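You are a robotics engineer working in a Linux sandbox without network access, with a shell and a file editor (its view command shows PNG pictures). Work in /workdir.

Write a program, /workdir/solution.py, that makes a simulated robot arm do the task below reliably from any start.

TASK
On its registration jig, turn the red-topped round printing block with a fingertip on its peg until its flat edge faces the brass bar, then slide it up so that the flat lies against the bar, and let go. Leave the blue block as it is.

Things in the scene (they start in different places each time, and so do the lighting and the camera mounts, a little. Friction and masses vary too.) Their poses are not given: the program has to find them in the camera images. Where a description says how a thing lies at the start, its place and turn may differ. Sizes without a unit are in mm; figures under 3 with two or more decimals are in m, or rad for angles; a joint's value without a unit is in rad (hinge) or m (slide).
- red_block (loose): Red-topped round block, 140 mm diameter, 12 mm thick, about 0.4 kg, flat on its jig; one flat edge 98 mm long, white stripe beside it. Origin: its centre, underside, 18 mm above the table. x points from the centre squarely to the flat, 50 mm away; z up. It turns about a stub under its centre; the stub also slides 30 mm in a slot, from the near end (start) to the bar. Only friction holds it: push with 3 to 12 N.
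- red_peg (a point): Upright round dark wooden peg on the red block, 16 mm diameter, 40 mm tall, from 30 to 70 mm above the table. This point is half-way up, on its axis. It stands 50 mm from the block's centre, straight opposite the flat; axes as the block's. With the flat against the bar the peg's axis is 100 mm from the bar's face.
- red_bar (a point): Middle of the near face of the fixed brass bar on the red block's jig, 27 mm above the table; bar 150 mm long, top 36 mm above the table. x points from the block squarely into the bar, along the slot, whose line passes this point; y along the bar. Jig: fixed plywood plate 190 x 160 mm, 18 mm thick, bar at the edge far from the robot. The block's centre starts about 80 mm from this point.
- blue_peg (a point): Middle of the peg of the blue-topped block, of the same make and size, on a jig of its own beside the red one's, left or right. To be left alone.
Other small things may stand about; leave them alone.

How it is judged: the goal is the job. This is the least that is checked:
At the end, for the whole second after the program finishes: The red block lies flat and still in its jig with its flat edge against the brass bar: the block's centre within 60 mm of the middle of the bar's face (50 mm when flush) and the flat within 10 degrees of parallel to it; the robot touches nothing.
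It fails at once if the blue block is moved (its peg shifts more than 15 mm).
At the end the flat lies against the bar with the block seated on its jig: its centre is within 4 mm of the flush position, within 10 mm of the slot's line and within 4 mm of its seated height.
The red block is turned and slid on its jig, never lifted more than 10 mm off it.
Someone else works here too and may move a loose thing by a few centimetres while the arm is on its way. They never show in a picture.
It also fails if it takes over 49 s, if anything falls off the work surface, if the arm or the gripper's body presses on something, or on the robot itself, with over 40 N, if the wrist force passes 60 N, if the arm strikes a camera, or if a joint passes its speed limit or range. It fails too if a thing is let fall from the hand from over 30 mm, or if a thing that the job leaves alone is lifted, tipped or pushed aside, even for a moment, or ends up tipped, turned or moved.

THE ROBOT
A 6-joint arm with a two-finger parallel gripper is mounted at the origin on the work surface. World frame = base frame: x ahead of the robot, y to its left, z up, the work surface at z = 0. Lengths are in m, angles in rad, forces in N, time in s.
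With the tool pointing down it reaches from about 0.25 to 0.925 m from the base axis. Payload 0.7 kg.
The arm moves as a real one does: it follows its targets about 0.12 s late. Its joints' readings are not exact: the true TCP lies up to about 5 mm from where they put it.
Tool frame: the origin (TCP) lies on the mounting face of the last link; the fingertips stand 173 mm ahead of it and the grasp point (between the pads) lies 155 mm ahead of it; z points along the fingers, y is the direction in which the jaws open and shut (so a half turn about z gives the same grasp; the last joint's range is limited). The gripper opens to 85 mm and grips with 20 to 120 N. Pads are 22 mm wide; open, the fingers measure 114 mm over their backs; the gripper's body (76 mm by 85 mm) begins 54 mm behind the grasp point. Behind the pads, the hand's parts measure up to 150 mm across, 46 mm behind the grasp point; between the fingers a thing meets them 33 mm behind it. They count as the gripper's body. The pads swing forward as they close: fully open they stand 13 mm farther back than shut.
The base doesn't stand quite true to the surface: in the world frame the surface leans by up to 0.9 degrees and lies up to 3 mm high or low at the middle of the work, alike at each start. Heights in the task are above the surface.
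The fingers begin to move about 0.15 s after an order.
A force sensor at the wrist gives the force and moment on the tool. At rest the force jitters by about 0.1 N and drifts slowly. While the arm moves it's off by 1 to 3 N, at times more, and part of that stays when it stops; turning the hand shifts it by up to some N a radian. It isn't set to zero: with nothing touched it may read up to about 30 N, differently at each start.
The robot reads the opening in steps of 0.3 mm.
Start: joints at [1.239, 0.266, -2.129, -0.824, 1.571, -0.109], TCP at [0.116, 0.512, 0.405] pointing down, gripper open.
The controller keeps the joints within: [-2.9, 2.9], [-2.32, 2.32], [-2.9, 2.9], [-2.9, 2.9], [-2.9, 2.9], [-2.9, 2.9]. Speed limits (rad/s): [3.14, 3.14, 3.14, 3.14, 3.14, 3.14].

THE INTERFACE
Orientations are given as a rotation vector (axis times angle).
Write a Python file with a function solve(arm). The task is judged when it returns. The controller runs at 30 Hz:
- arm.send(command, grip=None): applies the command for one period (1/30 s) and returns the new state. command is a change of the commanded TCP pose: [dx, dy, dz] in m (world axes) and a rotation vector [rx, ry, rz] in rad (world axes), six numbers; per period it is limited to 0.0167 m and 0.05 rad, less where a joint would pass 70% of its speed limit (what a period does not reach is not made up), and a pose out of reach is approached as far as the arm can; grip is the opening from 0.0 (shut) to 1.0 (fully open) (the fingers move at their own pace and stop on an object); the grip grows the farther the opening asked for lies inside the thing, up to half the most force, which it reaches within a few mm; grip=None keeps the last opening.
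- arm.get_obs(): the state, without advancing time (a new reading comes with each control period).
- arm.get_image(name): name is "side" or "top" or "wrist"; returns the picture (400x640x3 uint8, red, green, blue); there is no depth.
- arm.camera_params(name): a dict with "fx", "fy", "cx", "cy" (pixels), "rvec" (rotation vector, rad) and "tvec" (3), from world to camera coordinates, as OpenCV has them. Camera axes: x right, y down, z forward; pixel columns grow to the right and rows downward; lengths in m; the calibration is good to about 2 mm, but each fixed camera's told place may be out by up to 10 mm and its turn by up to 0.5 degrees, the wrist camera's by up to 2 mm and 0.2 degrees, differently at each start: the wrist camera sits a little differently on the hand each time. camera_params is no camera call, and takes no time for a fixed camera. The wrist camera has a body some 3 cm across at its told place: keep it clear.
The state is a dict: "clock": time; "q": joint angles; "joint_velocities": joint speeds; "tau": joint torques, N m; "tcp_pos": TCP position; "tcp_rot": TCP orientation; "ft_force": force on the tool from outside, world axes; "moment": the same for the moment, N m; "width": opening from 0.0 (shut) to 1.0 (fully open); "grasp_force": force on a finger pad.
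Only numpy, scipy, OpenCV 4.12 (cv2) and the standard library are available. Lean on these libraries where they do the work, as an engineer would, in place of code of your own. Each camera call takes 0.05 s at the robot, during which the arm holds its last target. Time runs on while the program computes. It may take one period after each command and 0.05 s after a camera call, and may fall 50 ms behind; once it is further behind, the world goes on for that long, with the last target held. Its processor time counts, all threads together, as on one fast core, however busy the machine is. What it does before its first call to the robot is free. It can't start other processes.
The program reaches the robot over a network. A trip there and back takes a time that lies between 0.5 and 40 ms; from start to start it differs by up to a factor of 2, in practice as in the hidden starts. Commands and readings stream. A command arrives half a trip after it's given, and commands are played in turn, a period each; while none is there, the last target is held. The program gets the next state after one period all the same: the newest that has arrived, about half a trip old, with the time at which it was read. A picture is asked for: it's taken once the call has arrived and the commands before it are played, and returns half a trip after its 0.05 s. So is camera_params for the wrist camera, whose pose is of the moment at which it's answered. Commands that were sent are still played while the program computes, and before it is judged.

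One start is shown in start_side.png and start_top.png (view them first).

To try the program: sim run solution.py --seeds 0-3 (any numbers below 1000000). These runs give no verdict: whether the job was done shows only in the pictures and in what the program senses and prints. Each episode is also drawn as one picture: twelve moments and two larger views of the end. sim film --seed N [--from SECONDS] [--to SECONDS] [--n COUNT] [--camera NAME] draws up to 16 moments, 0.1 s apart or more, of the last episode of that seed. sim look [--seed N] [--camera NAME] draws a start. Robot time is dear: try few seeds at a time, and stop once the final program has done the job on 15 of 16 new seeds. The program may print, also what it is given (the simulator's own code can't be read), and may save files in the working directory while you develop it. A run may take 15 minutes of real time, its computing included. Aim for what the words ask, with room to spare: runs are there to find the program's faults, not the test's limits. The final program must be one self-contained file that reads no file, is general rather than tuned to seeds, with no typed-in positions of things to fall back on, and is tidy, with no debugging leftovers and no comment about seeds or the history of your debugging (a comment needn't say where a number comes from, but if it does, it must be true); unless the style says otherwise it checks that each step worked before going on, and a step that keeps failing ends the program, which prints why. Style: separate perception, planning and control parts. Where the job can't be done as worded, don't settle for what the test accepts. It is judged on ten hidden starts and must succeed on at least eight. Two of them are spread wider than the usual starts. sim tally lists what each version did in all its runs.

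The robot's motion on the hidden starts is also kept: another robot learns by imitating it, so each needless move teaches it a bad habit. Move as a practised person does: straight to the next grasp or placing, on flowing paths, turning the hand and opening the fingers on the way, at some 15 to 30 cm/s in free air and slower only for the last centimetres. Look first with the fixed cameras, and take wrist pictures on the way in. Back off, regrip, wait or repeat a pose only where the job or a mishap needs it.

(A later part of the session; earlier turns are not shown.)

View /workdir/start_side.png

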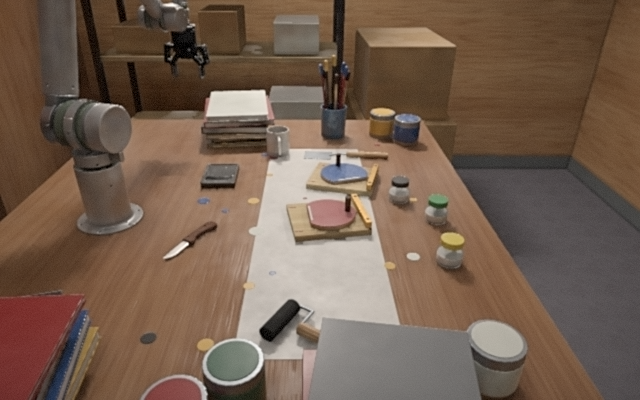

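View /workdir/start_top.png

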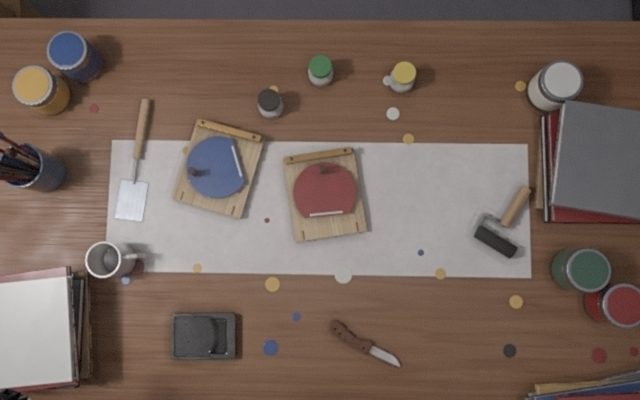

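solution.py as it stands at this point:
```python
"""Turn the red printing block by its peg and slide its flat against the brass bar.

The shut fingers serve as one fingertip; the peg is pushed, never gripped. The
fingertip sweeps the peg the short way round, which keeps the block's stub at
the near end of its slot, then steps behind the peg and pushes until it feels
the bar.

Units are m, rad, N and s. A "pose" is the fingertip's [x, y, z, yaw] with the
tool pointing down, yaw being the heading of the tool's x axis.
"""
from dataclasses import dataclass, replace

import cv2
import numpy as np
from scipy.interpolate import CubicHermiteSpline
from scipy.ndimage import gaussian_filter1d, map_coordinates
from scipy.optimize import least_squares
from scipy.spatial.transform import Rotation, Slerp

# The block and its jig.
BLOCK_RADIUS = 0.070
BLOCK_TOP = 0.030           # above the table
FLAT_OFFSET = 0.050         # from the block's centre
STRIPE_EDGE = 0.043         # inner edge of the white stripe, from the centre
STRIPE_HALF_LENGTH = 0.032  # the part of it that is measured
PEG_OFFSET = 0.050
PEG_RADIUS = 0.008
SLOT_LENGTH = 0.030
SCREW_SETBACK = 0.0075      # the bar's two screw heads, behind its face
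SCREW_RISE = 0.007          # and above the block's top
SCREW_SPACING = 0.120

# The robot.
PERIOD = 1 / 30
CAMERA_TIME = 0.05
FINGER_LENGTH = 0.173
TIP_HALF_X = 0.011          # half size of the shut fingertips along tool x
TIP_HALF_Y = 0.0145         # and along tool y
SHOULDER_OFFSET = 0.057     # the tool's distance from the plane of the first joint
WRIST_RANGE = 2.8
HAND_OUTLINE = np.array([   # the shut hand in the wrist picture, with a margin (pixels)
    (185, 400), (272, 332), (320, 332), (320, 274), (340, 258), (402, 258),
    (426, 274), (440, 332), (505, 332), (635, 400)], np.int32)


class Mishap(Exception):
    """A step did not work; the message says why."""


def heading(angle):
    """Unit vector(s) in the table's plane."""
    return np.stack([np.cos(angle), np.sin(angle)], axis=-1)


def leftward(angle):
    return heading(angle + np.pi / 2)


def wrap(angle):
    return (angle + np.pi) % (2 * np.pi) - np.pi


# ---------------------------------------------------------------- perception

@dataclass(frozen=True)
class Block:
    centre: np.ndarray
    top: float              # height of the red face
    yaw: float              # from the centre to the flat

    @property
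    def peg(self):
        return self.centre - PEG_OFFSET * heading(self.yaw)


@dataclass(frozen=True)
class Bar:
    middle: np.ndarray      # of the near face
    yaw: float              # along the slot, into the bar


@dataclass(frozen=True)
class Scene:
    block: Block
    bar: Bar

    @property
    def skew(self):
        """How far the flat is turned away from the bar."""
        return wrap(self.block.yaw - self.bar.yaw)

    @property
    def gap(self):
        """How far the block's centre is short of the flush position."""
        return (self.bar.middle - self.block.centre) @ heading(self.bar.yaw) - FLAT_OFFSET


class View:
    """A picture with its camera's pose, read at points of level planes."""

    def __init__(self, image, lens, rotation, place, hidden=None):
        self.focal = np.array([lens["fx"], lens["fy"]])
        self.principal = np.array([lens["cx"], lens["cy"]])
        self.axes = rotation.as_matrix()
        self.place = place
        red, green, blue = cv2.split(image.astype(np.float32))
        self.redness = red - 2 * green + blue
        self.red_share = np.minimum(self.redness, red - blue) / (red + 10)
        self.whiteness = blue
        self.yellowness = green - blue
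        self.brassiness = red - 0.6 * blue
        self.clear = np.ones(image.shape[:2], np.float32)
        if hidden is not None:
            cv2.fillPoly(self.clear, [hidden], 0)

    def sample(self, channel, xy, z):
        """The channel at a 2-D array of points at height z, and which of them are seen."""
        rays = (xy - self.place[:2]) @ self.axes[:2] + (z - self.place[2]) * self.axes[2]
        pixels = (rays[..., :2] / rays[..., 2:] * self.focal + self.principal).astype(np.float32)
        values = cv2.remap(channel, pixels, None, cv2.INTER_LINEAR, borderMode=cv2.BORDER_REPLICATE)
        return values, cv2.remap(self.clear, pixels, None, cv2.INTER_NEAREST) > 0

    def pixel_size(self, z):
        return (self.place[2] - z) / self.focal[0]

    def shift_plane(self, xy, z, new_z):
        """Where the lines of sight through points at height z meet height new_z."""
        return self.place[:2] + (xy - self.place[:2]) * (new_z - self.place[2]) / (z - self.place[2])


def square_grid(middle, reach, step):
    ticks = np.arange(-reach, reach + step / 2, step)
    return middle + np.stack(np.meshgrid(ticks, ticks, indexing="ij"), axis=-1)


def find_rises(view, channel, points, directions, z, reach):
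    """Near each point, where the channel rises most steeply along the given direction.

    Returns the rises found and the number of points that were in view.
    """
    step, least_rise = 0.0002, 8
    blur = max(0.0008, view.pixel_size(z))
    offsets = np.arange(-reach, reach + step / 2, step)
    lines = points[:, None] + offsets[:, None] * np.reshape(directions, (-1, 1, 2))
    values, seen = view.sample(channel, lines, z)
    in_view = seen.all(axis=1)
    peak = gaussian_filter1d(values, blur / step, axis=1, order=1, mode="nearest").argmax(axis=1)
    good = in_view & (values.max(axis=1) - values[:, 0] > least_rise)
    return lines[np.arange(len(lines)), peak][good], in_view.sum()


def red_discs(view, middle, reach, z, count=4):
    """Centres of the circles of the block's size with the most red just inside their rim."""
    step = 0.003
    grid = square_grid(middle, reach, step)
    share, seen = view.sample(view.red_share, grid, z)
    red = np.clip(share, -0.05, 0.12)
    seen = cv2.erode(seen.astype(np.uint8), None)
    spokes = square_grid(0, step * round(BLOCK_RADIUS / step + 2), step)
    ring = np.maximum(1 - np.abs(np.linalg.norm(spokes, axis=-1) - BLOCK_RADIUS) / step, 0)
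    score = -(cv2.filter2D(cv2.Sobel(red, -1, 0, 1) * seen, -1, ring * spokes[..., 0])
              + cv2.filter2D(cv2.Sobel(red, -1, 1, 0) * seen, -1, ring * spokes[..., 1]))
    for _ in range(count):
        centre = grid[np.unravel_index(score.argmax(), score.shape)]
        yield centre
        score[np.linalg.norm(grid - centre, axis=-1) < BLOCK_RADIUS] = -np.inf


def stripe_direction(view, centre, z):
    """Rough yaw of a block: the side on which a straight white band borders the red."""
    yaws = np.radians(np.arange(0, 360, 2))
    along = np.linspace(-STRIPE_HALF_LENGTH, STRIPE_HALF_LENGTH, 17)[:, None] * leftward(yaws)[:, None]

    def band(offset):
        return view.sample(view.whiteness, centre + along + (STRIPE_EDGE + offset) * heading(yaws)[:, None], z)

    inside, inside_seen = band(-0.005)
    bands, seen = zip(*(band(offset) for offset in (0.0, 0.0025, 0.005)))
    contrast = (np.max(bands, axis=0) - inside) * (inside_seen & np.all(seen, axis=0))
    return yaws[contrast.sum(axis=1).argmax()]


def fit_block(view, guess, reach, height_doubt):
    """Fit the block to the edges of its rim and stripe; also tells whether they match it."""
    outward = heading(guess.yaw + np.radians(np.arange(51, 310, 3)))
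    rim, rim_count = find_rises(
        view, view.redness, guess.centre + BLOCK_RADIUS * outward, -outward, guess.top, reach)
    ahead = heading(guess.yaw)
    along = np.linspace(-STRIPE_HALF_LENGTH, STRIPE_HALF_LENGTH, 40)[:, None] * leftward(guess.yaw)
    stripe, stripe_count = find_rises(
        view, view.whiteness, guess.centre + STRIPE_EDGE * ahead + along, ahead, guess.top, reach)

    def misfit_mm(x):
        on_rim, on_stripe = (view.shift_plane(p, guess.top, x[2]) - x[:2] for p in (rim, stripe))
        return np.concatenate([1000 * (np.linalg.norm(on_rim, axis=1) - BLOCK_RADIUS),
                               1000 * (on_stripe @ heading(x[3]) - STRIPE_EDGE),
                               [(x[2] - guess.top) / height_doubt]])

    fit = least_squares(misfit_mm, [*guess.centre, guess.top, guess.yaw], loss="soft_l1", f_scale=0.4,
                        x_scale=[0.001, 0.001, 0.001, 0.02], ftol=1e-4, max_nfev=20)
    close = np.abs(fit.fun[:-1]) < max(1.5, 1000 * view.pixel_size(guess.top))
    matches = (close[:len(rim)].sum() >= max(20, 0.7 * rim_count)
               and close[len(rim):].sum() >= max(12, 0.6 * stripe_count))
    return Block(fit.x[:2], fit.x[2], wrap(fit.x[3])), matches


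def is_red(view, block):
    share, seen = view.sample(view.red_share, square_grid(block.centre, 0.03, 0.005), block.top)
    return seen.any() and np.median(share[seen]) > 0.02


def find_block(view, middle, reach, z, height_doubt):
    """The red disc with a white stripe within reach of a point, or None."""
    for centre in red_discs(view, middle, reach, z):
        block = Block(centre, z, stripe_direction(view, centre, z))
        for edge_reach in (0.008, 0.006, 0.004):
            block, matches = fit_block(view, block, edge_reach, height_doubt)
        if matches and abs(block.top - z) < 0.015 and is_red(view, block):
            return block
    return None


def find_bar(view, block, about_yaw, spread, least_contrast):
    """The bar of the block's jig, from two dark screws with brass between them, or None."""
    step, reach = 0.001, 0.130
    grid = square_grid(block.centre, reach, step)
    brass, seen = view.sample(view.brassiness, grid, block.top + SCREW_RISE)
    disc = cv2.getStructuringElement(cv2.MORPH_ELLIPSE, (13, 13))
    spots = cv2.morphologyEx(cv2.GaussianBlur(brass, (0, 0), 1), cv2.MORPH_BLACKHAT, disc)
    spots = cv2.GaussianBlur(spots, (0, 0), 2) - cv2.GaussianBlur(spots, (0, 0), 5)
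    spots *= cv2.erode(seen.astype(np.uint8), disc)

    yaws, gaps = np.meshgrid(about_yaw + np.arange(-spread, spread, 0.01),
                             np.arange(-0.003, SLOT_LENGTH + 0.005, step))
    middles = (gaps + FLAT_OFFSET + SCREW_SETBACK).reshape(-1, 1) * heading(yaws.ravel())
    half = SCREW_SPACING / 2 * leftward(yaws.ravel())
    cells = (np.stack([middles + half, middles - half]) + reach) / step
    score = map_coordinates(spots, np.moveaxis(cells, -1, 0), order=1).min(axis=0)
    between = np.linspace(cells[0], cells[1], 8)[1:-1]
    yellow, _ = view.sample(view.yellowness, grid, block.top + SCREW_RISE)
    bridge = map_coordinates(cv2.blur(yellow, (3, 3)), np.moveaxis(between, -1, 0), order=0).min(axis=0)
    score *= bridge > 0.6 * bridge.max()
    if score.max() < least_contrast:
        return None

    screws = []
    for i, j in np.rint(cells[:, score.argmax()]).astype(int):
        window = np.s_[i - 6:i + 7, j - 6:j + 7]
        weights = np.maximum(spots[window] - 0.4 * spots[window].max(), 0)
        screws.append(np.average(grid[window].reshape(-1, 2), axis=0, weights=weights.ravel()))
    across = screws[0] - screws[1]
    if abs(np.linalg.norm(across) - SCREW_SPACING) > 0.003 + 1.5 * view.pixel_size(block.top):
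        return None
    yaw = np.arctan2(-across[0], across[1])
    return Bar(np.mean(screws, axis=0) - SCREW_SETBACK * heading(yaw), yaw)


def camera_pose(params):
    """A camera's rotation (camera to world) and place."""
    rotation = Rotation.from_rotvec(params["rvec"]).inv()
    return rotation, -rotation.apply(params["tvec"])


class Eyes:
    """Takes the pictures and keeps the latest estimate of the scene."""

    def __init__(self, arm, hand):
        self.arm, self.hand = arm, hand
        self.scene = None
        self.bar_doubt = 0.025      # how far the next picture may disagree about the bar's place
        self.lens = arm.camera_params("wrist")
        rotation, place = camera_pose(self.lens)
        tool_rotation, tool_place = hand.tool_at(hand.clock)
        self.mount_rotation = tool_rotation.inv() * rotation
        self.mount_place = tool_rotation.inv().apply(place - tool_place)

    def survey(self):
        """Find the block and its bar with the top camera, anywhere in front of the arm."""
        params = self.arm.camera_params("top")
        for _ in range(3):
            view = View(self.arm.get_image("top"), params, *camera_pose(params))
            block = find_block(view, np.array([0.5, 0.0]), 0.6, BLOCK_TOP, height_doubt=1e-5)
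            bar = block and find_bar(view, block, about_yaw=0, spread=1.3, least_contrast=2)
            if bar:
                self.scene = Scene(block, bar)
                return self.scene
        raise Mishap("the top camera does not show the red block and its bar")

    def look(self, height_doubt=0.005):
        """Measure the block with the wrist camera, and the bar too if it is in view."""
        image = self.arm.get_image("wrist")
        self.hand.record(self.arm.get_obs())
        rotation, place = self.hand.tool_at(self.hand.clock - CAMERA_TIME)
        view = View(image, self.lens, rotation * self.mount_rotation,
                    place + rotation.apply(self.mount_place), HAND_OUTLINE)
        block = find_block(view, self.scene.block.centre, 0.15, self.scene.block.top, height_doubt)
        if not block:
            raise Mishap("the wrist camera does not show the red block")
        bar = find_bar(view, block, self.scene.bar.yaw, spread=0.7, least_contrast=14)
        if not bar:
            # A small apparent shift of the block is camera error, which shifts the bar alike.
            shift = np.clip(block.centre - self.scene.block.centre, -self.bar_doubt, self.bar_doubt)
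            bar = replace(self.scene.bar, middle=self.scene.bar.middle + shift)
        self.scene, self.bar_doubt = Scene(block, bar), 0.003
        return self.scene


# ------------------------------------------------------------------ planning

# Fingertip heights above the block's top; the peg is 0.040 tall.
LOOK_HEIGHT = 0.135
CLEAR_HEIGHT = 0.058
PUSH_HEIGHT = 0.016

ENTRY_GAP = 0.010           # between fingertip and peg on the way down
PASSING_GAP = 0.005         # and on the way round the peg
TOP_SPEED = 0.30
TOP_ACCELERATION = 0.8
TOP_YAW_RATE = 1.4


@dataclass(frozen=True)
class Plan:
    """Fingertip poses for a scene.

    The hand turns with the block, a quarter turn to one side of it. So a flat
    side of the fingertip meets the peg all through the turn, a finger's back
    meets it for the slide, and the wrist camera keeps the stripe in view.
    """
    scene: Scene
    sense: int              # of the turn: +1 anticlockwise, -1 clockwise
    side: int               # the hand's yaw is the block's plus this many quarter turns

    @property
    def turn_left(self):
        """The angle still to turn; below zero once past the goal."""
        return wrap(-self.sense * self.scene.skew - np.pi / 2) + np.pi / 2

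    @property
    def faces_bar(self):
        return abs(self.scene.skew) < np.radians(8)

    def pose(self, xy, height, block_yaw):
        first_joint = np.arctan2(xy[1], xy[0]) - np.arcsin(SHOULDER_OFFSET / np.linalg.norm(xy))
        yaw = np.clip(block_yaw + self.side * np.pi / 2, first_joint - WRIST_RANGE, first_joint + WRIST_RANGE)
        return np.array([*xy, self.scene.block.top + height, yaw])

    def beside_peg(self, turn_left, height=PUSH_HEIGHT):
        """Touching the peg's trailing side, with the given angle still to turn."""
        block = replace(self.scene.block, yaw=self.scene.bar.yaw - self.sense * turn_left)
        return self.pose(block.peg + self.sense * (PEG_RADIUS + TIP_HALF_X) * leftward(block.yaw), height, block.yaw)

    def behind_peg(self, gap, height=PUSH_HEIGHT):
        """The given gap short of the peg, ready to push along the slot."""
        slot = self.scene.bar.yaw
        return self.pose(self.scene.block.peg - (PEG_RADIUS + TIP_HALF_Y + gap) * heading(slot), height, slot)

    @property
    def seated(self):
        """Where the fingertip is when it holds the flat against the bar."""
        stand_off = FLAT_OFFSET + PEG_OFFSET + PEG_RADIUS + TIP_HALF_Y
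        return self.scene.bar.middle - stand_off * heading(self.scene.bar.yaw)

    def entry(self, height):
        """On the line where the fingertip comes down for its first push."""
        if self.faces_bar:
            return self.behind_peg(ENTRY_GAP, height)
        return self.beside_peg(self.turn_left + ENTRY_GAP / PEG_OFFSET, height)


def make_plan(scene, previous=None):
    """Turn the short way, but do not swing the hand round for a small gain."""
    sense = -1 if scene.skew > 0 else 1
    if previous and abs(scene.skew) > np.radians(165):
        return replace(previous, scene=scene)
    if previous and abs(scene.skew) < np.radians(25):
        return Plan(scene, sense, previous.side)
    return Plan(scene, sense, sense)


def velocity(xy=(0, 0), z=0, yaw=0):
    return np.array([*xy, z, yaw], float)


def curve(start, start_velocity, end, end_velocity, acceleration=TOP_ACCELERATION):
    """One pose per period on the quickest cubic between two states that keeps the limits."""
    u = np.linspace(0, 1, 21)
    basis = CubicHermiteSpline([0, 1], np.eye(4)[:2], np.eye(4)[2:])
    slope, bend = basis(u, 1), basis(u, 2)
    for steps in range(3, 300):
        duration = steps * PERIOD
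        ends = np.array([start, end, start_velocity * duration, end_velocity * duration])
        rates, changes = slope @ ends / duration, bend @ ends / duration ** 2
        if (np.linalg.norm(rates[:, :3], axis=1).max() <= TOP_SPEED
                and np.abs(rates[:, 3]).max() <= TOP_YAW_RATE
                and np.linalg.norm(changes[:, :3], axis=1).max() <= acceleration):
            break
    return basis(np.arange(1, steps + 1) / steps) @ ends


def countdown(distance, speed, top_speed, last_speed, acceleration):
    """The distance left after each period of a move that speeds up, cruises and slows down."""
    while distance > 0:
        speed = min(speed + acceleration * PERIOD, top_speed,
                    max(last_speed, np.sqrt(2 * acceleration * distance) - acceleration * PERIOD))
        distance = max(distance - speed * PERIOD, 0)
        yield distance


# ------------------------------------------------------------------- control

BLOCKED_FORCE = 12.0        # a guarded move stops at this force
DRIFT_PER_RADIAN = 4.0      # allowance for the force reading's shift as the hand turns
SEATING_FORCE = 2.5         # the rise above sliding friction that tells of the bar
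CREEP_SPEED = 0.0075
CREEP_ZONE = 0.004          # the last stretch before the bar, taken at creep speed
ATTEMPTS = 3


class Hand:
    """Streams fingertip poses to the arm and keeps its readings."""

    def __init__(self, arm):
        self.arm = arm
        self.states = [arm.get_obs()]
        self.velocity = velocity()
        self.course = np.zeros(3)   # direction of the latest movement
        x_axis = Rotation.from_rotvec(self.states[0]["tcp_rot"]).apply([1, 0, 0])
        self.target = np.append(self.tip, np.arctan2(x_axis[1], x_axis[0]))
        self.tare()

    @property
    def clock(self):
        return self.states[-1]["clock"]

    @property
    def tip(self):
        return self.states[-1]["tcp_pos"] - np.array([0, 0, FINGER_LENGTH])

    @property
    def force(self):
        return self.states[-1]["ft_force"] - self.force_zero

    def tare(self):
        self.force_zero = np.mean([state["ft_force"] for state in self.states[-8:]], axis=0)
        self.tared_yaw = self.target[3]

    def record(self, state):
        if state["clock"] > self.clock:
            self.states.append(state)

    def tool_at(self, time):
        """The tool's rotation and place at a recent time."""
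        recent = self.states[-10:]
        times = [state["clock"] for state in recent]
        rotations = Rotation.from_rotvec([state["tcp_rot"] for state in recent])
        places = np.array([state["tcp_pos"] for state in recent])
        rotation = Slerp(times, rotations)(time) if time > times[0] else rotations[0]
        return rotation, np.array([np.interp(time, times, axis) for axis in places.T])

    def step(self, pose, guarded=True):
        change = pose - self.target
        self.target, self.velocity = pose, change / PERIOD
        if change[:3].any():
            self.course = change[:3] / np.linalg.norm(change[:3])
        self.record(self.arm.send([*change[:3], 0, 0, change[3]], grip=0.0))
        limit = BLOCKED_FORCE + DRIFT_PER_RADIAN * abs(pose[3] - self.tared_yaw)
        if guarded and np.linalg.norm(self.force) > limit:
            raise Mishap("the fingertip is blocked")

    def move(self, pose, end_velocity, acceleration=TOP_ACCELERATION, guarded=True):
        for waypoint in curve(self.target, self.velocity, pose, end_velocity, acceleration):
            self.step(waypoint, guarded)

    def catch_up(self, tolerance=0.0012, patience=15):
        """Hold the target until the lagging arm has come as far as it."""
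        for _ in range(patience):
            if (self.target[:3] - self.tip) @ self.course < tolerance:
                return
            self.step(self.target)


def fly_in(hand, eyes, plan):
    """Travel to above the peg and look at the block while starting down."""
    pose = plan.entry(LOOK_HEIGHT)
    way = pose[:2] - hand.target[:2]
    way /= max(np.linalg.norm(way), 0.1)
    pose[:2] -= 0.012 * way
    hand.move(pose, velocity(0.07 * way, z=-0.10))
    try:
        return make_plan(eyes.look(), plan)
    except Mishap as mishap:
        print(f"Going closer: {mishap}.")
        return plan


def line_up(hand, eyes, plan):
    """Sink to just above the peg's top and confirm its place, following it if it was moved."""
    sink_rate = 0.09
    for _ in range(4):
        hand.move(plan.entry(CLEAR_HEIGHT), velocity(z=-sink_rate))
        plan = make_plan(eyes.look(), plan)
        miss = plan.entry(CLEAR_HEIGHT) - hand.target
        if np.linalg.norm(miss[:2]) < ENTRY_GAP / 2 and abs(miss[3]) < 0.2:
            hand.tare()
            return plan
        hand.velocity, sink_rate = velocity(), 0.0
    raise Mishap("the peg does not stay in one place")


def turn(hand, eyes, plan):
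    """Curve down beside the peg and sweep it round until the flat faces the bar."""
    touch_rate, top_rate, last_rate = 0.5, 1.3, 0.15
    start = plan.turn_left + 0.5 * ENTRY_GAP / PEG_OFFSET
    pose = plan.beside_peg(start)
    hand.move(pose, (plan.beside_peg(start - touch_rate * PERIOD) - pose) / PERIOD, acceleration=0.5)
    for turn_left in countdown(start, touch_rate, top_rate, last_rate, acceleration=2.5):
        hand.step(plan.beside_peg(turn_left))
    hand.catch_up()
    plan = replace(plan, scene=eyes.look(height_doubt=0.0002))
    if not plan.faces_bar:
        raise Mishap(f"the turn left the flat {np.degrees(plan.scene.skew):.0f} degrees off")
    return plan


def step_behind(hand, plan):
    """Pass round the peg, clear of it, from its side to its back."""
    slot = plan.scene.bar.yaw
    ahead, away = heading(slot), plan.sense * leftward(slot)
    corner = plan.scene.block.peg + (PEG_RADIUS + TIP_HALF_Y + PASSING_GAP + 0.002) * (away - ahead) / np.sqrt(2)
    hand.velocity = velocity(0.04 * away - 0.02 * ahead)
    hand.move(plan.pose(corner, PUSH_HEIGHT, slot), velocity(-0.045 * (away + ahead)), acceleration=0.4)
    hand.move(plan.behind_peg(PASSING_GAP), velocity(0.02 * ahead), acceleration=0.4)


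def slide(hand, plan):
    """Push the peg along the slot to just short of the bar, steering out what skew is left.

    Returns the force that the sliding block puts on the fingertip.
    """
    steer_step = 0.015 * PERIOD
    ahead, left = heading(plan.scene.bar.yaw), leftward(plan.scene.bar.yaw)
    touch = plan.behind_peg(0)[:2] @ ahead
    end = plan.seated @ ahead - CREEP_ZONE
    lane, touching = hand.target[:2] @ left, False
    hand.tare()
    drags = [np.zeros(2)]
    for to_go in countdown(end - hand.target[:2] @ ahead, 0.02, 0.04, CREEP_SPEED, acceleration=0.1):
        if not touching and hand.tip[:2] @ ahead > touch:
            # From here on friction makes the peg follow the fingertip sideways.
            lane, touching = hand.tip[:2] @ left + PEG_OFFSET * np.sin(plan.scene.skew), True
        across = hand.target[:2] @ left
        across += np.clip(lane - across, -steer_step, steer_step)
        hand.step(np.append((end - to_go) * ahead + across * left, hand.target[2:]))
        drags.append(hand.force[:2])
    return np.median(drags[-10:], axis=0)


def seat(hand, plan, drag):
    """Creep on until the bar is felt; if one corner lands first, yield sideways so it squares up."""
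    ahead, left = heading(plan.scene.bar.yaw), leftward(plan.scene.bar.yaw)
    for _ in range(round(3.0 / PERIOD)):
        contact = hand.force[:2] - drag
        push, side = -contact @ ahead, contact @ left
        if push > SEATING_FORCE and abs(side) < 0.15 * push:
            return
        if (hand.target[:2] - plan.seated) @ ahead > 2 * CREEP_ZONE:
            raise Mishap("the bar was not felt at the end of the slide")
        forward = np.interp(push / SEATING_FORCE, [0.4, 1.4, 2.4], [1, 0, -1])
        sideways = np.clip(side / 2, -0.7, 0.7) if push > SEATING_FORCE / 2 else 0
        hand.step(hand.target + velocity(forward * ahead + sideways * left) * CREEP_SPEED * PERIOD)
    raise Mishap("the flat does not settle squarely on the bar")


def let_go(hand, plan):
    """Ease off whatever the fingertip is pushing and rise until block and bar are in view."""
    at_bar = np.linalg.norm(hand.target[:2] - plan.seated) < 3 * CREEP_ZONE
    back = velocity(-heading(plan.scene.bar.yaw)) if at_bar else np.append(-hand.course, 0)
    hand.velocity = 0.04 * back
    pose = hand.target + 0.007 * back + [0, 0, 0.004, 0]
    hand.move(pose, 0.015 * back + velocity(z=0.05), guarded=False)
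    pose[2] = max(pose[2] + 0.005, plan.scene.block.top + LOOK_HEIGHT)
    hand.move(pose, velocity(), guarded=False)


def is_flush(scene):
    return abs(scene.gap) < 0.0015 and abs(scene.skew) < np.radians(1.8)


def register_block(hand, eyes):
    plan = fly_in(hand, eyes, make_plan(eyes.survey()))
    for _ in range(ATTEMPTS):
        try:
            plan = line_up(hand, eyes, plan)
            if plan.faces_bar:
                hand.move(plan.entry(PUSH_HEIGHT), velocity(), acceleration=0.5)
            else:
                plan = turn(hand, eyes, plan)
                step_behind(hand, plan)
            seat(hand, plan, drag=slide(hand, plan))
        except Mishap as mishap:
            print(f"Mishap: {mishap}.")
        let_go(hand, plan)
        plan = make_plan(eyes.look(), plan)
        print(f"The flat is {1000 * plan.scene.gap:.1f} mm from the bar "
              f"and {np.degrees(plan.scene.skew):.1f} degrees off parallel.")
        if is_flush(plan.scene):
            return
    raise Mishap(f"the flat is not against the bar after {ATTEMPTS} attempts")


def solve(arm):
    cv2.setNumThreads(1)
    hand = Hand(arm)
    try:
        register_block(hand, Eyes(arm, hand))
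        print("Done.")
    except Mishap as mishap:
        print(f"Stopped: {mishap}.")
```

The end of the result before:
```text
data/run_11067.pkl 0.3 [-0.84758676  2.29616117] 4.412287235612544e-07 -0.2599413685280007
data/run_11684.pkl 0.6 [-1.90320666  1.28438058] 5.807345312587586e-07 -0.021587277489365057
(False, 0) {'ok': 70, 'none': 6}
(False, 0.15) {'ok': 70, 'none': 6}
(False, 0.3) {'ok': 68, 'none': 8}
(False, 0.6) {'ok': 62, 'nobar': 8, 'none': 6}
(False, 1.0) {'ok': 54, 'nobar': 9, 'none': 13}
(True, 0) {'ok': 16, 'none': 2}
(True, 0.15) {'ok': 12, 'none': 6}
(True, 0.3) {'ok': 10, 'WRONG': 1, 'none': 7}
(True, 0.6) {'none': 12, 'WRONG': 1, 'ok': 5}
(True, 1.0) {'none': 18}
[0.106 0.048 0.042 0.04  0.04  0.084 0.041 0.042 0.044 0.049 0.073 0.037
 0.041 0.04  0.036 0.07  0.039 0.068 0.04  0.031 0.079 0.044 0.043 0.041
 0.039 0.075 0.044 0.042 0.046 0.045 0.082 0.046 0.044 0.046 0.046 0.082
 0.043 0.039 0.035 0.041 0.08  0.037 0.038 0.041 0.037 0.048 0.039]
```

```bash
cd /workdir; cat > dev/h.py <<'E'
s=open('solution.py').read()
exec(s.replace("    return Block(fit.x","    global ST;ST=(int(close[:len(rim)].sum()),int(rim_count),int(close[len(rim):].sum()),int(stripe_count))\n    return Block(fit.x"))
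import pickle,glob
for f in sorted(glob.glob('data/run*')):
    b=None
    for im,lens,rv,pl,hid in pickle.load(open(f,'rb'))['looks']:
        mk=lambda i:View(i,lens,Rotation.from_rotvec(rv),pl,hid)
        a=(np.array([.5,0]),.6,.03,1e-5) if b is None else (b.centre,.15,b.top,.005)
        b=find_block(mk(im),*a);st=ST;ranks=[]
        for g in ([1,1,1],[1,.93,1],[.93,1,.93],[1,1,.9],[.9,1,1]):
            ranks.append(([i for i,c in enumerate(red_discs(mk((im*np.array(g)).astype('u1')),*a[:3])) if np.linalg.norm(c-b.centre)<.007]+[9])[0])
        print(st,''.join(map(str,ranks)),end=' | ')
    print()
E
python3 dev/h.py
```

```text
(87, 87, 40, 40) 09000 | (69, 69, 40, 40) 00000 | (47, 47, 40, 40) 00000 | (37, 37, 36, 36) 00000 | (77, 77, 40, 40) 00000 | 
(87, 87, 40, 40) 09000 | (72, 72, 40, 40) 09000 | (53, 53, 40, 40) 09000 | (36, 36, 40, 40) 09000 | (87, 87, 40, 40) 09000 | 
(87, 87, 40, 40) 09000 | (87, 87, 40, 40) 00000 | (45, 45, 40, 40) 00000 | (36, 36, 35, 35) 00000 | (76, 76, 40, 40) 09000 | 
(87, 87, 40, 40) 09000 | (80, 80, 40, 40) 09000 | (46, 46, 40, 40) 09000 | (45, 45, 36, 36) 00000 | (76, 76, 40, 40) 09000 | 
(87, 87, 40, 40) 09000 | (65, 65, 40, 40) 00000 | (47, 47, 40, 40) 09000 | (36, 36, 35, 35) 09000 | (77, 77, 40, 40) 09000 | 
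(87, 87, 40, 40) 09000 | (66, 66, 40, 40) 00000 | (44, 44, 40, 40) 00000 | (36, 36, 33, 33) 00000 | (75, 75, 40, 40) 09000 | 
(87, 87, 40, 40) 09000 | (87, 87, 40, 40) 00000 | (53, 53, 40, 40) 00000 | (36, 36, 40, 40) 00000 | (87, 87, 40, 40) 00000 | 
(87, 87, 40, 40) 09000 | (64, 64, 40, 40) 00000 | (53, 53, 40, 40) 00000 | (36, 36, 40, 40) 00000 | (87, 87, 40, 40) 00000 | 
(87, 87, 40, 40) 09000 | (68, 68, 40, 40) 09000 | (55, 55, 40, 40) 09000 | (36, 36, 40, 40) 09000 | (71, 71, 40, 40) 09000 | (80, 80, 40, 40) 09000 | (87, 87, 40, 40) 09000 |
```

```bash
cd /workdir; python3 - <<'E'
s=open('solution.py').read()
def between(a,b,new):
    global s
    i=s.index(a);j=s.index(b,i);s=s[:i]+new+s[j:]
between("def red_discs","    for _ in range(count)",'''def red_discs(view, middle, reach, z, count=4):
    """Centres of the block-sized circles along which the picture most evenly gets redder inward."""
    step, faint_edge = 0.003, 40
    grid = square_grid(middle, reach, step)
    red, seen = view.sample(view.redness, grid, z)
    slope_x, slope_y = cv2.Sobel(red, -1, 0, 1), cv2.Sobel(red, -1, 1, 0)
    weight = cv2.erode(seen.astype(np.float32), None) / (np.hypot(slope_x, slope_y) + faint_edge)
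    spokes = square_grid(0, step * round(BLOCK_RADIUS / step + 2), step)
    ring = np.maximum(1 - np.abs(np.linalg.norm(spokes, axis=-1) - BLOCK_RADIUS) / step, 0)
    score = -(cv2.filter2D(slope_x * weight, -1, ring * spokes[..., 0])
              + cv2.filter2D(slope_y * weight, -1, ring * spokes[..., 1]))
''')
open('solution.py','w').write(s)
E
python3 dev/h.py | sed 's/([^)]*) //g'; OPENBLAS_NUM_THREADS=1 python3 dev/e.py
```

```bash
cd /workdir; cat solution.py
```

```text
00000 | 00000 | 00000 | 00000 | 00000 | 
00000 | 00000 | 00000 | 00000 | 00000 | 
00000 | 00000 | 00000 | 00000 | 00000 | 
00000 | 00000 | 00000 | 00000 | 00000 | 
00000 | 00000 | 00000 | 00000 | 00000 | 
00000 | 00000 | 00000 | 00000 | 00000 | 
00000 | 00000 | 00000 | 00000 | 00000 | 
00000 | 00000 | 00000 | 00000 | 00000 | 
00000 | 00000 | 00000 | 00900 | 00000 | 00000 | 00000 | 
data/run_11067.pkl 0.3 [-0.82301425  2.20615482] 5.009517502659044e-07 -0.3245820531853181
data/run_11684.pkl 0.6 [-1.9143679   1.31985506] 6.350403922786296e-07 0.026826903498303155
data/run_11880.pkl 0.3 [-0.23839409  2.13743279] 3.210839004952337e-07 -0.013970208648430323
(False, 0) {'ok': 76}
(False, 0.15) {'ok': 76}
(False, 0.3) {'ok': 76}
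(False, 0.6) {'ok': 66, 'nobar': 8, 'none': 2}
(False, 1.0) {'ok': 55, 'nobar': 10, 'none': 11}
(True, 0) {'ok': 18}
(True, 0.15) {'ok': 18}
(True, 0.3) {'ok': 12, 'WRONG': 2, 'none': 4}
(True, 0.6) {'none': 9, 'WRONG': 1, 'ok': 8}
(True, 1.0) {'none': 18}
[0.114 0.045 0.045 0.041 0.051 0.089 0.042 0.043 0.041 0.052 0.069 0.06
 0.049 0.034 0.044 0.087 0.065 0.037 0.041 0.028 0.08  0.045 0.044 0.043
 0.044 0.074 0.041 0.031 0.039 0.04  0.093 0.059 0.042 0.037 0.03  0.061
 0.045 0.027 0.049 0.045 0.08  0.044 0.046 0.04  0.043 0.033 0.032]
```

```text
"""Turn the red printing block by its peg and slide its flat against the brass bar.

The shut fingers serve as one fingertip; the peg is pushed, never gripped. The
fingertip sweeps the peg the short way round, which keeps the block's stub at
the near end of its slot, then steps behind the peg and pushes until it feels
the bar.

Units are m, rad, N and s. A "pose" is the fingertip's [x, y, z, yaw] with the
tool pointing down, yaw being the heading of the tool's x axis.
"""
from dataclasses import dataclass, replace

import cv2
import numpy as np
from scipy.interpolate import CubicHermiteSpline
from scipy.ndimage import gaussian_filter1d, map_coordinates
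from scipy.optimize import least_squares
from scipy.spatial.transform import Rotation, Slerp

# The block and its jig.
BLOCK_RADIUS = 0.070
BLOCK_TOP = 0.030           # above the table
FLAT_OFFSET = 0.050         # from the block's centre
STRIPE_EDGE = 0.043         # inner edge of the white stripe, from the centre
STRIPE_HALF_LENGTH = 0.032  # the part of it that is measured
PEG_OFFSET = 0.050
PEG_RADIUS = 0.008
SLOT_LENGTH = 0.030
SCREW_SETBACK = 0.0075      # the bar's two screw heads, behind its face
SCREW_RISE = 0.007          # and above the block's top
SCREW_SPACING = 0.120

# The robot.
PERIOD = 1 / 30
CAMERA_TIME = 0.05
FINGER_LENGTH = 0.173
TIP_HALF_X = 0.011          # half size of the shut fingertips along tool x
TIP_HALF_Y = 0.0145         # and along tool y
SHOULDER_OFFSET = 0.057     # the tool's distance from the plane of the first joint
WRIST_RANGE = 2.8
HAND_OUTLINE = np.array([   # the shut hand in the wrist picture, with a margin (pixels)
    (185, 400), (272, 332), (320, 332), (320, 274), (340, 258), (402, 258),
    (426, 274), (440, 332), (505, 332), (635, 400)], np.int32)


class Mishap(Exception):
    """A step did not work; the message says why."""


def heading(angle):
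    """Unit vector(s) in the table's plane."""
    return np.stack([np.cos(angle), np.sin(angle)], axis=-1)


def leftward(angle):
    return heading(angle + np.pi / 2)


def wrap(angle):
    return (angle + np.pi) % (2 * np.pi) - np.pi


# ---------------------------------------------------------------- perception

@dataclass(frozen=True)
class Block:
    centre: np.ndarray
    top: float              # height of the red face
    yaw: float              # from the centre to the flat

    @property
    def peg(self):
        return self.centre - PEG_OFFSET * heading(self.yaw)


@dataclass(frozen=True)
class Bar:
    middle: np.ndarray      # of the near face
    yaw: float              # along the slot, into the bar


@dataclass(frozen=True)
class Scene:
    block: Block
    bar: Bar

    @property
    def skew(self):
        """How far the flat is turned away from the bar."""
        return wrap(self.block.yaw - self.bar.yaw)

    @property
    def gap(self):
        """How far the block's centre is short of the flush position."""
        return (self.bar.middle - self.block.centre) @ heading(self.bar.yaw) - FLAT_OFFSET


class View:
    """A picture with its camera's pose, read at points of level planes."""

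    def __init__(self, image, lens, rotation, place, hidden=None):
        self.focal = np.array([lens["fx"], lens["fy"]])
        self.principal = np.array([lens["cx"], lens["cy"]])
        self.axes = rotation.as_matrix()
        self.place = place
        red, green, blue = cv2.split(image.astype(np.float32))
        self.redness = red - 2 * green + blue
        self.red_share = np.minimum(self.redness, red - blue) / (red + 10)
        self.whiteness = blue
        self.yellowness = green - blue
        self.brassiness = red - 0.6 * blue
        self.clear = np.ones(image.shape[:2], np.float32)
        if hidden is not None:
            cv2.fillPoly(self.clear, [hidden], 0)

    def sample(self, channel, xy, z):
        """The channel at a 2-D array of points at height z, and which of them are seen."""
        rays = (xy - self.place[:2]) @ self.axes[:2] + (z - self.place[2]) * self.axes[2]
        pixels = (rays[..., :2] / rays[..., 2:] * self.focal + self.principal).astype(np.float32)
        values = cv2.remap(channel, pixels, None, cv2.INTER_LINEAR, borderMode=cv2.BORDER_REPLICATE)
        return values, cv2.remap(self.clear, pixels, None, cv2.INTER_NEAREST) > 0

    def pixel_size(self, z):
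        return (self.place[2] - z) / self.focal[0]

    def shift_plane(self, xy, z, new_z):
        """Where the lines of sight through points at height z meet height new_z."""
        return self.place[:2] + (xy - self.place[:2]) * (new_z - self.place[2]) / (z - self.place[2])


def square_grid(middle, reach, step):
    ticks = np.arange(-reach, reach + step / 2, step)
    return middle + np.stack(np.meshgrid(ticks, ticks, indexing="ij"), axis=-1)


def find_rises(view, channel, points, directions, z, reach):
    """Near each point, where the channel rises most steeply along the given direction.

    Returns the rises found and the number of points that were in view.
    """
    step, least_rise = 0.0002, 8
    blur = max(0.0008, view.pixel_size(z))
    offsets = np.arange(-reach, reach + step / 2, step)
    lines = points[:, None] + offsets[:, None] * np.reshape(directions, (-1, 1, 2))
    values, seen = view.sample(channel, lines, z)
    in_view = seen.all(axis=1)
    peak = gaussian_filter1d(values, blur / step, axis=1, order=1, mode="nearest").argmax(axis=1)
    good = in_view & (values.max(axis=1) - values[:, 0] > least_rise)
    return lines[np.arange(len(lines)), peak][good], in_view.sum()


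def red_discs(view, middle, reach, z, count=4):
    """Centres of the block-sized circles along which the picture most evenly gets redder inward."""
    step, faint_edge = 0.003, 40
    grid = square_grid(middle, reach, step)
    red, seen = view.sample(view.redness, grid, z)
    slope_x, slope_y = cv2.Sobel(red, -1, 0, 1), cv2.Sobel(red, -1, 1, 0)
    weight = cv2.erode(seen.astype(np.float32), None) / (np.hypot(slope_x, slope_y) + faint_edge)
    spokes = square_grid(0, step * round(BLOCK_RADIUS / step + 2), step)
    ring = np.maximum(1 - np.abs(np.linalg.norm(spokes, axis=-1) - BLOCK_RADIUS) / step, 0)
    score = -(cv2.filter2D(slope_x * weight, -1, ring * spokes[..., 0])
              + cv2.filter2D(slope_y * weight, -1, ring * spokes[..., 1]))
    for _ in range(count):
        centre = grid[np.unravel_index(score.argmax(), score.shape)]
        yield centre
        score[np.linalg.norm(grid - centre, axis=-1) < BLOCK_RADIUS] = -np.inf


def stripe_direction(view, centre, z):
    """Rough yaw of a block: the side on which a straight white band borders the red."""
    yaws = np.radians(np.arange(0, 360, 2))
    along = np.linspace(-STRIPE_HALF_LENGTH, STRIPE_HALF_LENGTH, 17)[:, None] * leftward(yaws)[:, None]

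    def band(offset):
        return view.sample(view.whiteness, centre + along + (STRIPE_EDGE + offset) * heading(yaws)[:, None], z)

    inside, inside_seen = band(-0.005)
    bands, seen = zip(*(band(offset) for offset in (0.0, 0.0025, 0.005)))
    contrast = (np.max(bands, axis=0) - inside) * (inside_seen & np.all(seen, axis=0))
    return yaws[contrast.sum(axis=1).argmax()]


def fit_block(view, guess, reach, height_doubt):
    """Fit the block to the edges of its rim and stripe; also tells whether they match it."""
    outward = heading(guess.yaw + np.radians(np.arange(51, 310, 3)))
    rim, rim_count = find_rises(
        view, view.redness, guess.centre + BLOCK_RADIUS * outward, -outward, guess.top, reach)
    ahead = heading(guess.yaw)
    along = np.linspace(-STRIPE_HALF_LENGTH, STRIPE_HALF_LENGTH, 40)[:, None] * leftward(guess.yaw)
    stripe, stripe_count = find_rises(
        view, view.whiteness, guess.centre + STRIPE_EDGE * ahead + along, ahead, guess.top, reach)

    def misfit_mm(x):
        on_rim, on_stripe = (view.shift_plane(p, guess.top, x[2]) - x[:2] for p in (rim, stripe))
        return np.concatenate([1000 * (np.linalg.norm(on_rim, axis=1) - BLOCK_RADIUS),
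                               1000 * (on_stripe @ heading(x[3]) - STRIPE_EDGE),
                               [(x[2] - guess.top) / height_doubt]])

    fit = least_squares(misfit_mm, [*guess.centre, guess.top, guess.yaw], loss="soft_l1", f_scale=0.4,
                        x_scale=[0.001, 0.001, 0.001, 0.02], ftol=1e-4, max_nfev=20)
    close = np.abs(fit.fun[:-1]) < max(1.5, 1000 * view.pixel_size(guess.top))
    matches = (close[:len(rim)].sum() >= max(20, 0.7 * rim_count)
               and close[len(rim):].sum() >= max(12, 0.6 * stripe_count))
    return Block(fit.x[:2], fit.x[2], wrap(fit.x[3])), matches


def is_red(view, block):
    share, seen = view.sample(view.red_share, square_grid(block.centre, 0.03, 0.005), block.top)
    return seen.any() and np.median(share[seen]) > 0.02


def find_block(view, middle, reach, z, height_doubt):
    """The red disc with a white stripe within reach of a point, or None."""
    for centre in red_discs(view, middle, reach, z):
        block = Block(centre, z, stripe_direction(view, centre, z))
        for edge_reach in (0.008, 0.006, 0.004):
            block, matches = fit_block(view, block, edge_reach, height_doubt)
        if matches and abs(block.top - z) < 0.015 and is_red(view, block):
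            return block
    return None


def find_bar(view, block, about_yaw, spread, least_contrast):
    """The bar of the block's jig, from two dark screws with brass between them, or None."""
    step, reach = 0.001, 0.130
    grid = square_grid(block.centre, reach, step)
    brass, seen = view.sample(view.brassiness, grid, block.top + SCREW_RISE)
    disc = cv2.getStructuringElement(cv2.MORPH_ELLIPSE, (13, 13))
    spots = cv2.morphologyEx(cv2.GaussianBlur(brass, (0, 0), 1), cv2.MORPH_BLACKHAT, disc)
    spots = cv2.GaussianBlur(spots, (0, 0), 2) - cv2.GaussianBlur(spots, (0, 0), 5)
    spots *= cv2.erode(seen.astype(np.uint8), disc)

    yaws, gaps = np.meshgrid(about_yaw + np.arange(-spread, spread, 0.01),
                             np.arange(-0.003, SLOT_LENGTH + 0.005, step))
    middles = (gaps + FLAT_OFFSET + SCREW_SETBACK).reshape(-1, 1) * heading(yaws.ravel())
    half = SCREW_SPACING / 2 * leftward(yaws.ravel())
    cells = (np.stack([middles + half, middles - half]) + reach) / step
    score = map_coordinates(spots, np.moveaxis(cells, -1, 0), order=1).min(axis=0)
    between = np.linspace(cells[0], cells[1], 8)[1:-1]
    yellow, _ = view.sample(view.yellowness, grid, block.top + SCREW_RISE)
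    bridge = map_coordinates(cv2.blur(yellow, (3, 3)), np.moveaxis(between, -1, 0), order=0).min(axis=0)
    score *= bridge > 0.6 * bridge.max()
    if score.max() < least_contrast:
        return None

    screws = []
    for i, j in np.rint(cells[:, score.argmax()]).astype(int):
        window = np.s_[i - 6:i + 7, j - 6:j + 7]
        weights = np.maximum(spots[window] - 0.4 * spots[window].max(), 0)
        screws.append(np.average(grid[window].reshape(-1, 2), axis=0, weights=weights.ravel()))
    across = screws[0] - screws[1]
    if abs(np.linalg.norm(across) - SCREW_SPACING) > 0.003 + 1.5 * view.pixel_size(block.top):
        return None
    yaw = np.arctan2(-across[0], across[1])
    return Bar(np.mean(screws, axis=0) - SCREW_SETBACK * heading(yaw), yaw)


def camera_pose(params):
    """A camera's rotation (camera to world) and place."""
    rotation = Rotation.from_rotvec(params["rvec"]).inv()
    return rotation, -rotation.apply(params["tvec"])


class Eyes:
    """Takes the pictures and keeps the latest estimate of the scene."""

    def __init__(self, arm, hand):
        self.arm, self.hand = arm, hand
        self.scene = None
        self.bar_doubt = 0.025      # how far the next picture may disagree about the bar's place
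        self.lens = arm.camera_params("wrist")
        rotation, place = camera_pose(self.lens)
        tool_rotation, tool_place = hand.tool_at(hand.clock)
        self.mount_rotation = tool_rotation.inv() * rotation
        self.mount_place = tool_rotation.inv().apply(place - tool_place)

    def survey(self):
        """Find the block and its bar with the top camera, anywhere in front of the arm."""
        params = self.arm.camera_params("top")
        for _ in range(3):
            view = View(self.arm.get_image("top"), params, *camera_pose(params))
            block = find_block(view, np.array([0.5, 0.0]), 0.6, BLOCK_TOP, height_doubt=1e-5)
            bar = block and find_bar(view, block, about_yaw=0, spread=1.3, least_contrast=2)
            if bar:
                self.scene = Scene(block, bar)
                return self.scene
        raise Mishap("the top camera does not show the red block and its bar")

    def look(self, height_doubt=0.005):
        """Measure the block with the wrist camera, and the bar too if it is in view."""
        image = self.arm.get_image("wrist")
        self.hand.record(self.arm.get_obs())
        rotation, place = self.hand.tool_at(self.hand.clock - CAMERA_TIME)
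        view = View(image, self.lens, rotation * self.mount_rotation,
                    place + rotation.apply(self.mount_place), HAND_OUTLINE)
        block = find_block(view, self.scene.block.centre, 0.15, self.scene.block.top, height_doubt)
        if not block:
            raise Mishap("the wrist camera does not show the red block")
        bar = find_bar(view, block, self.scene.bar.yaw, spread=0.7, least_contrast=14)
        if not bar:
            # A small apparent shift of the block is camera error, which shifts the bar alike.
            shift = np.clip(block.centre - self.scene.block.centre, -self.bar_doubt, self.bar_doubt)
            bar = replace(self.scene.bar, middle=self.scene.bar.middle + shift)
        self.scene, self.bar_doubt = Scene(block, bar), 0.003
        return self.scene


# ------------------------------------------------------------------ planning

# Fingertip heights above the block's top; the peg is 0.040 tall.
LOOK_HEIGHT = 0.135
CLEAR_HEIGHT = 0.058
PUSH_HEIGHT = 0.016

ENTRY_GAP = 0.010           # between fingertip and peg on the way down
PASSING_GAP = 0.005         # and on the way round the peg
TOP_SPEED = 0.30
TOP_ACCELERATION = 0.8
TOP_YAW_RATE = 1.4


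@dataclass(frozen=True)
class Plan:
    """Fingertip poses for a scene.

    The hand turns with the block, a quarter turn to one side of it. So a flat
    side of the fingertip meets the peg all through the turn, a finger's back
    meets it for the slide, and the wrist camera keeps the stripe in view.
    """
    scene: Scene
    sense: int              # of the turn: +1 anticlockwise, -1 clockwise
    side: int               # the hand's yaw is the block's plus this many quarter turns

    @property
    def turn_left(self):
        """The angle still to turn; below zero once past the goal."""
        return wrap(-self.sense * self.scene.skew - np.pi / 2) + np.pi / 2

    @property
    def faces_bar(self):
        return abs(self.scene.skew) < np.radians(8)

    def pose(self, xy, height, block_yaw):
        first_joint = np.arctan2(xy[1], xy[0]) - np.arcsin(SHOULDER_OFFSET / np.linalg.norm(xy))
        yaw = np.clip(block_yaw + self.side * np.pi / 2, first_joint - WRIST_RANGE, first_joint + WRIST_RANGE)
        return np.array([*xy, self.scene.block.top + height, yaw])

    def beside_peg(self, turn_left, height=PUSH_HEIGHT):
        """Touching the peg's trailing side, with the given angle still to turn."""
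        block = replace(self.scene.block, yaw=self.scene.bar.yaw - self.sense * turn_left)
        return self.pose(block.peg + self.sense * (PEG_RADIUS + TIP_HALF_X) * leftward(block.yaw), height, block.yaw)

    def behind_peg(self, gap, height=PUSH_HEIGHT):
        """The given gap short of the peg, ready to push along the slot."""
        slot = self.scene.bar.yaw
        return self.pose(self.scene.block.peg - (PEG_RADIUS + TIP_HALF_Y + gap) * heading(slot), height, slot)

    @property
    def seated(self):
        """Where the fingertip is when it holds the flat against the bar."""
        stand_off = FLAT_OFFSET + PEG_OFFSET + PEG_RADIUS + TIP_HALF_Y
        return self.scene.bar.middle - stand_off * heading(self.scene.bar.yaw)

    def entry(self, height):
        """On the line where the fingertip comes down for its first push."""
        if self.faces_bar:
            return self.behind_peg(ENTRY_GAP, height)
        return self.beside_peg(self.turn_left + ENTRY_GAP / PEG_OFFSET, height)


def make_plan(scene, previous=None):
    """Turn the short way, but do not swing the hand round for a small gain."""
    sense = -1 if scene.skew > 0 else 1
    if previous and abs(scene.skew) > np.radians(165):
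        return replace(previous, scene=scene)
    if previous and abs(scene.skew) < np.radians(25):
        return Plan(scene, sense, previous.side)
    return Plan(scene, sense, sense)


def velocity(xy=(0, 0), z=0, yaw=0):
    return np.array([*xy, z, yaw], float)


def curve(start, start_velocity, end, end_velocity, acceleration=TOP_ACCELERATION):
    """One pose per period on the quickest cubic between two states that keeps the limits."""
    u = np.linspace(0, 1, 21)
    basis = CubicHermiteSpline([0, 1], np.eye(4)[:2], np.eye(4)[2:])
    slope, bend = basis(u, 1), basis(u, 2)
    for steps in range(3, 300):
        duration = steps * PERIOD
        ends = np.array([start, end, start_velocity * duration, end_velocity * duration])
        rates, changes = slope @ ends / duration, bend @ ends / duration ** 2
        if (np.linalg.norm(rates[:, :3], axis=1).max() <= TOP_SPEED
                and np.abs(rates[:, 3]).max() <= TOP_YAW_RATE
                and np.linalg.norm(changes[:, :3], axis=1).max() <= acceleration):
            break
    return basis(np.arange(1, steps + 1) / steps) @ ends


def countdown(distance, speed, top_speed, last_speed, acceleration):
    """The distance left after each period of a move that speeds up, cruises and slows down."""
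    while distance > 0:
        speed = min(speed + acceleration * PERIOD, top_speed,
                    max(last_speed, np.sqrt(2 * acceleration * distance) - acceleration * PERIOD))
        distance = max(distance - speed * PERIOD, 0)
        yield distance


# ------------------------------------------------------------------- control

BLOCKED_FORCE = 12.0        # a guarded move stops at this force
DRIFT_PER_RADIAN = 4.0      # allowance for the force reading's shift as the hand turns
SEATING_FORCE = 2.5         # the rise above sliding friction that tells of the bar
CREEP_SPEED = 0.0075
CREEP_ZONE = 0.004          # the last stretch before the bar, taken at creep speed
ATTEMPTS = 3


class Hand:
    """Streams fingertip poses to the arm and keeps its readings."""

    def __init__(self, arm):
        self.arm = arm
        self.states = [arm.get_obs()]
        self.velocity = velocity()
        self.course = np.zeros(3)   # direction of the latest movement
        x_axis = Rotation.from_rotvec(self.states[0]["tcp_rot"]).apply([1, 0, 0])
        self.target = np.append(self.tip, np.arctan2(x_axis[1], x_axis[0]))
        self.tare()

    @property
    def clock(self):
        return self.states[-1]["clock"]

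    @property
    def tip(self):
        return self.states[-1]["tcp_pos"] - np.array([0, 0, FINGER_LENGTH])

    @property
    def force(self):
        return self.states[-1]["ft_force"] - self.force_zero

    def tare(self):
        self.force_zero = np.mean([state["ft_force"] for state in self.states[-8:]], axis=0)
        self.tared_yaw = self.target[3]

    def record(self, state):
        if state["clock"] > self.clock:
            self.states.append(state)

    def tool_at(self, time):
        """The tool's rotation and place at a recent time."""
        recent = self.states[-10:]
        times = [state["clock"] for state in recent]
        rotations = Rotation.from_rotvec([state["tcp_rot"] for state in recent])
        places = np.array([state["tcp_pos"] for state in recent])
        rotation = Slerp(times, rotations)(time) if time > times[0] else rotations[0]
        return rotation, np.array([np.interp(time, times, axis) for axis in places.T])

    def step(self, pose, guarded=True):
        change = pose - self.target
        self.target, self.velocity = pose, change / PERIOD
        if change[:3].any():
            self.course = change[:3] / np.linalg.norm(change[:3])
        self.record(self.arm.send([*change[:3], 0, 0, change[3]], grip=0.0))
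        limit = BLOCKED_FORCE + DRIFT_PER_RADIAN * abs(pose[3] - self.tared_yaw)
        if guarded and np.linalg.norm(self.force) > limit:
            raise Mishap("the fingertip is blocked")

    def move(self, pose, end_velocity, acceleration=TOP_ACCELERATION, guarded=True):
        for waypoint in curve(self.target, self.velocity, pose, end_velocity, acceleration):
            self.step(waypoint, guarded)

    def catch_up(self, tolerance=0.0012, patience=15):
        """Hold the target until the lagging arm has come as far as it."""
        for _ in range(patience):
            if (self.target[:3] - self.tip) @ self.course < tolerance:
                return
            self.step(self.target)


def fly_in(hand, eyes, plan):
    """Travel to above the peg and look at the block while starting down."""
    pose = plan.entry(LOOK_HEIGHT)
    way = pose[:2] - hand.target[:2]
    way /= max(np.linalg.norm(way), 0.1)
    pose[:2] -= 0.012 * way
    hand.move(pose, velocity(0.07 * way, z=-0.10))
    try:
        return make_plan(eyes.look(), plan)
    except Mishap as mishap:
        print(f"Going closer: {mishap}.")
        return plan


def line_up(hand, eyes, plan):
    """Sink to just above the peg's top and confirm its place, following it if it was moved."""
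    sink_rate = 0.09
    for _ in range(4):
        hand.move(plan.entry(CLEAR_HEIGHT), velocity(z=-sink_rate))
        plan = make_plan(eyes.look(), plan)
        miss = plan.entry(CLEAR_HEIGHT) - hand.target
        if np.linalg.norm(miss[:2]) < ENTRY_GAP / 2 and abs(miss[3]) < 0.2:
            hand.tare()
            return plan
        hand.velocity, sink_rate = velocity(), 0.0
    raise Mishap("the peg does not stay in one place")


def turn(hand, eyes, plan):
    """Curve down beside the peg and sweep it round until the flat faces the bar."""
    touch_rate, top_rate, last_rate = 0.5, 1.3, 0.15
    start = plan.turn_left + 0.5 * ENTRY_GAP / PEG_OFFSET
    pose = plan.beside_peg(start)
    hand.move(pose, (plan.beside_peg(start - touch_rate * PERIOD) - pose) / PERIOD, acceleration=0.5)
    for turn_left in countdown(start, touch_rate, top_rate, last_rate, acceleration=2.5):
        hand.step(plan.beside_peg(turn_left))
    hand.catch_up()
    plan = replace(plan, scene=eyes.look(height_doubt=0.0002))
    if not plan.faces_bar:
        raise Mishap(f"the turn left the flat {np.degrees(plan.scene.skew):.0f} degrees off")
    return plan


def step_behind(hand, plan):
    """Pass round the peg, clear of it, from its side to its back."""
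    slot = plan.scene.bar.yaw
    ahead, away = heading(slot), plan.sense * leftward(slot)
    corner = plan.scene.block.peg + (PEG_RADIUS + TIP_HALF_Y + PASSING_GAP + 0.002) * (away - ahead) / np.sqrt(2)
    hand.velocity = velocity(0.04 * away - 0.02 * ahead)
    hand.move(plan.pose(corner, PUSH_HEIGHT, slot), velocity(-0.045 * (away + ahead)), acceleration=0.4)
    hand.move(plan.behind_peg(PASSING_GAP), velocity(0.02 * ahead), acceleration=0.4)


def slide(hand, plan):
    """Push the peg along the slot to just short of the bar, steering out what skew is left.

    Returns the force that the sliding block puts on the fingertip.
    """
    steer_step = 0.015 * PERIOD
    ahead, left = heading(plan.scene.bar.yaw), leftward(plan.scene.bar.yaw)
    touch = plan.behind_peg(0)[:2] @ ahead
    end = plan.seated @ ahead - CREEP_ZONE
    lane, touching = hand.target[:2] @ left, False
    hand.tare()
    drags = [np.zeros(2)]
    for to_go in countdown(end - hand.target[:2] @ ahead, 0.02, 0.04, CREEP_SPEED, acceleration=0.1):
        if not touching and hand.tip[:2] @ ahead > touch:
            # From here on friction makes the peg follow the fingertip sideways.
            lane, touching = hand.tip[:2] @ left + PEG_OFFSET * np.sin(plan.scene.skew), True
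        across = hand.target[:2] @ left
        across += np.clip(lane - across, -steer_step, steer_step)
        hand.step(np.append((end - to_go) * ahead + across * left, hand.target[2:]))
        drags.append(hand.force[:2])
    return np.median(drags[-10:], axis=0)


def seat(hand, plan, drag):
    """Creep on until the bar is felt; if one corner lands first, yield sideways so it squares up."""
    ahead, left = heading(plan.scene.bar.yaw), leftward(plan.scene.bar.yaw)
    for _ in range(round(3.0 / PERIOD)):
        contact = hand.force[:2] - drag
        push, side = -contact @ ahead, contact @ left
        if push > SEATING_FORCE and abs(side) < 0.15 * push:
            return
        if (hand.target[:2] - plan.seated) @ ahead > 2 * CREEP_ZONE:
            raise Mishap("the bar was not felt at the end of the slide")
        forward = np.interp(push / SEATING_FORCE, [0.4, 1.4, 2.4], [1, 0, -1])
        sideways = np.clip(side / 2, -0.7, 0.7) if push > SEATING_FORCE / 2 else 0
        hand.step(hand.target + velocity(forward * ahead + sideways * left) * CREEP_SPEED * PERIOD)
    raise Mishap("the flat does not settle squarely on the bar")


def let_go(hand, plan):
    """Ease off whatever the fingertip is pushing and rise until block and bar are in view."""
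    at_bar = np.linalg.norm(hand.target[:2] - plan.seated) < 3 * CREEP_ZONE
    back = velocity(-heading(plan.scene.bar.yaw)) if at_bar else np.append(-hand.course, 0)
    hand.velocity = 0.04 * back
    pose = hand.target + 0.007 * back + [0, 0, 0.004, 0]
    hand.move(pose, 0.015 * back + velocity(z=0.05), guarded=False)
    pose[2] = max(pose[2] + 0.005, plan.scene.block.top + LOOK_HEIGHT)
    hand.move(pose, velocity(), guarded=False)


def is_flush(scene):
    return abs(scene.gap) < 0.0015 and abs(scene.skew) < np.radians(1.8)


def register_block(hand, eyes):
    plan = fly_in(hand, eyes, make_plan(eyes.survey()))
    for _ in range(ATTEMPTS):
        try:
            plan = line_up(hand, eyes, plan)
            if plan.faces_bar:
                hand.move(plan.entry(PUSH_HEIGHT), velocity(), acceleration=0.5)
            else:
                plan = turn(hand, eyes, plan)
                step_behind(hand, plan)
            seat(hand, plan, drag=slide(hand, plan))
        except Mishap as mishap:
            print(f"Mishap: {mishap}.")
        let_go(hand, plan)
        plan = make_plan(eyes.look(), plan)
        print(f"The flat is {1000 * plan.scene.gap:.1f} mm from the bar "
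              f"and {np.degrees(plan.scene.skew):.1f} degrees off parallel.")
        if is_flush(plan.scene):
            return
    raise Mishap(f"the flat is not against the bar after {ATTEMPTS} attempts")


def solve(arm):
    cv2.setNumThreads(1)
    hand = Hand(arm)
    try:
        register_block(hand, Eyes(arm, hand))
        print("Done.")
    except Mishap as mishap:
        print(f"Stopped: {mishap}.")
```

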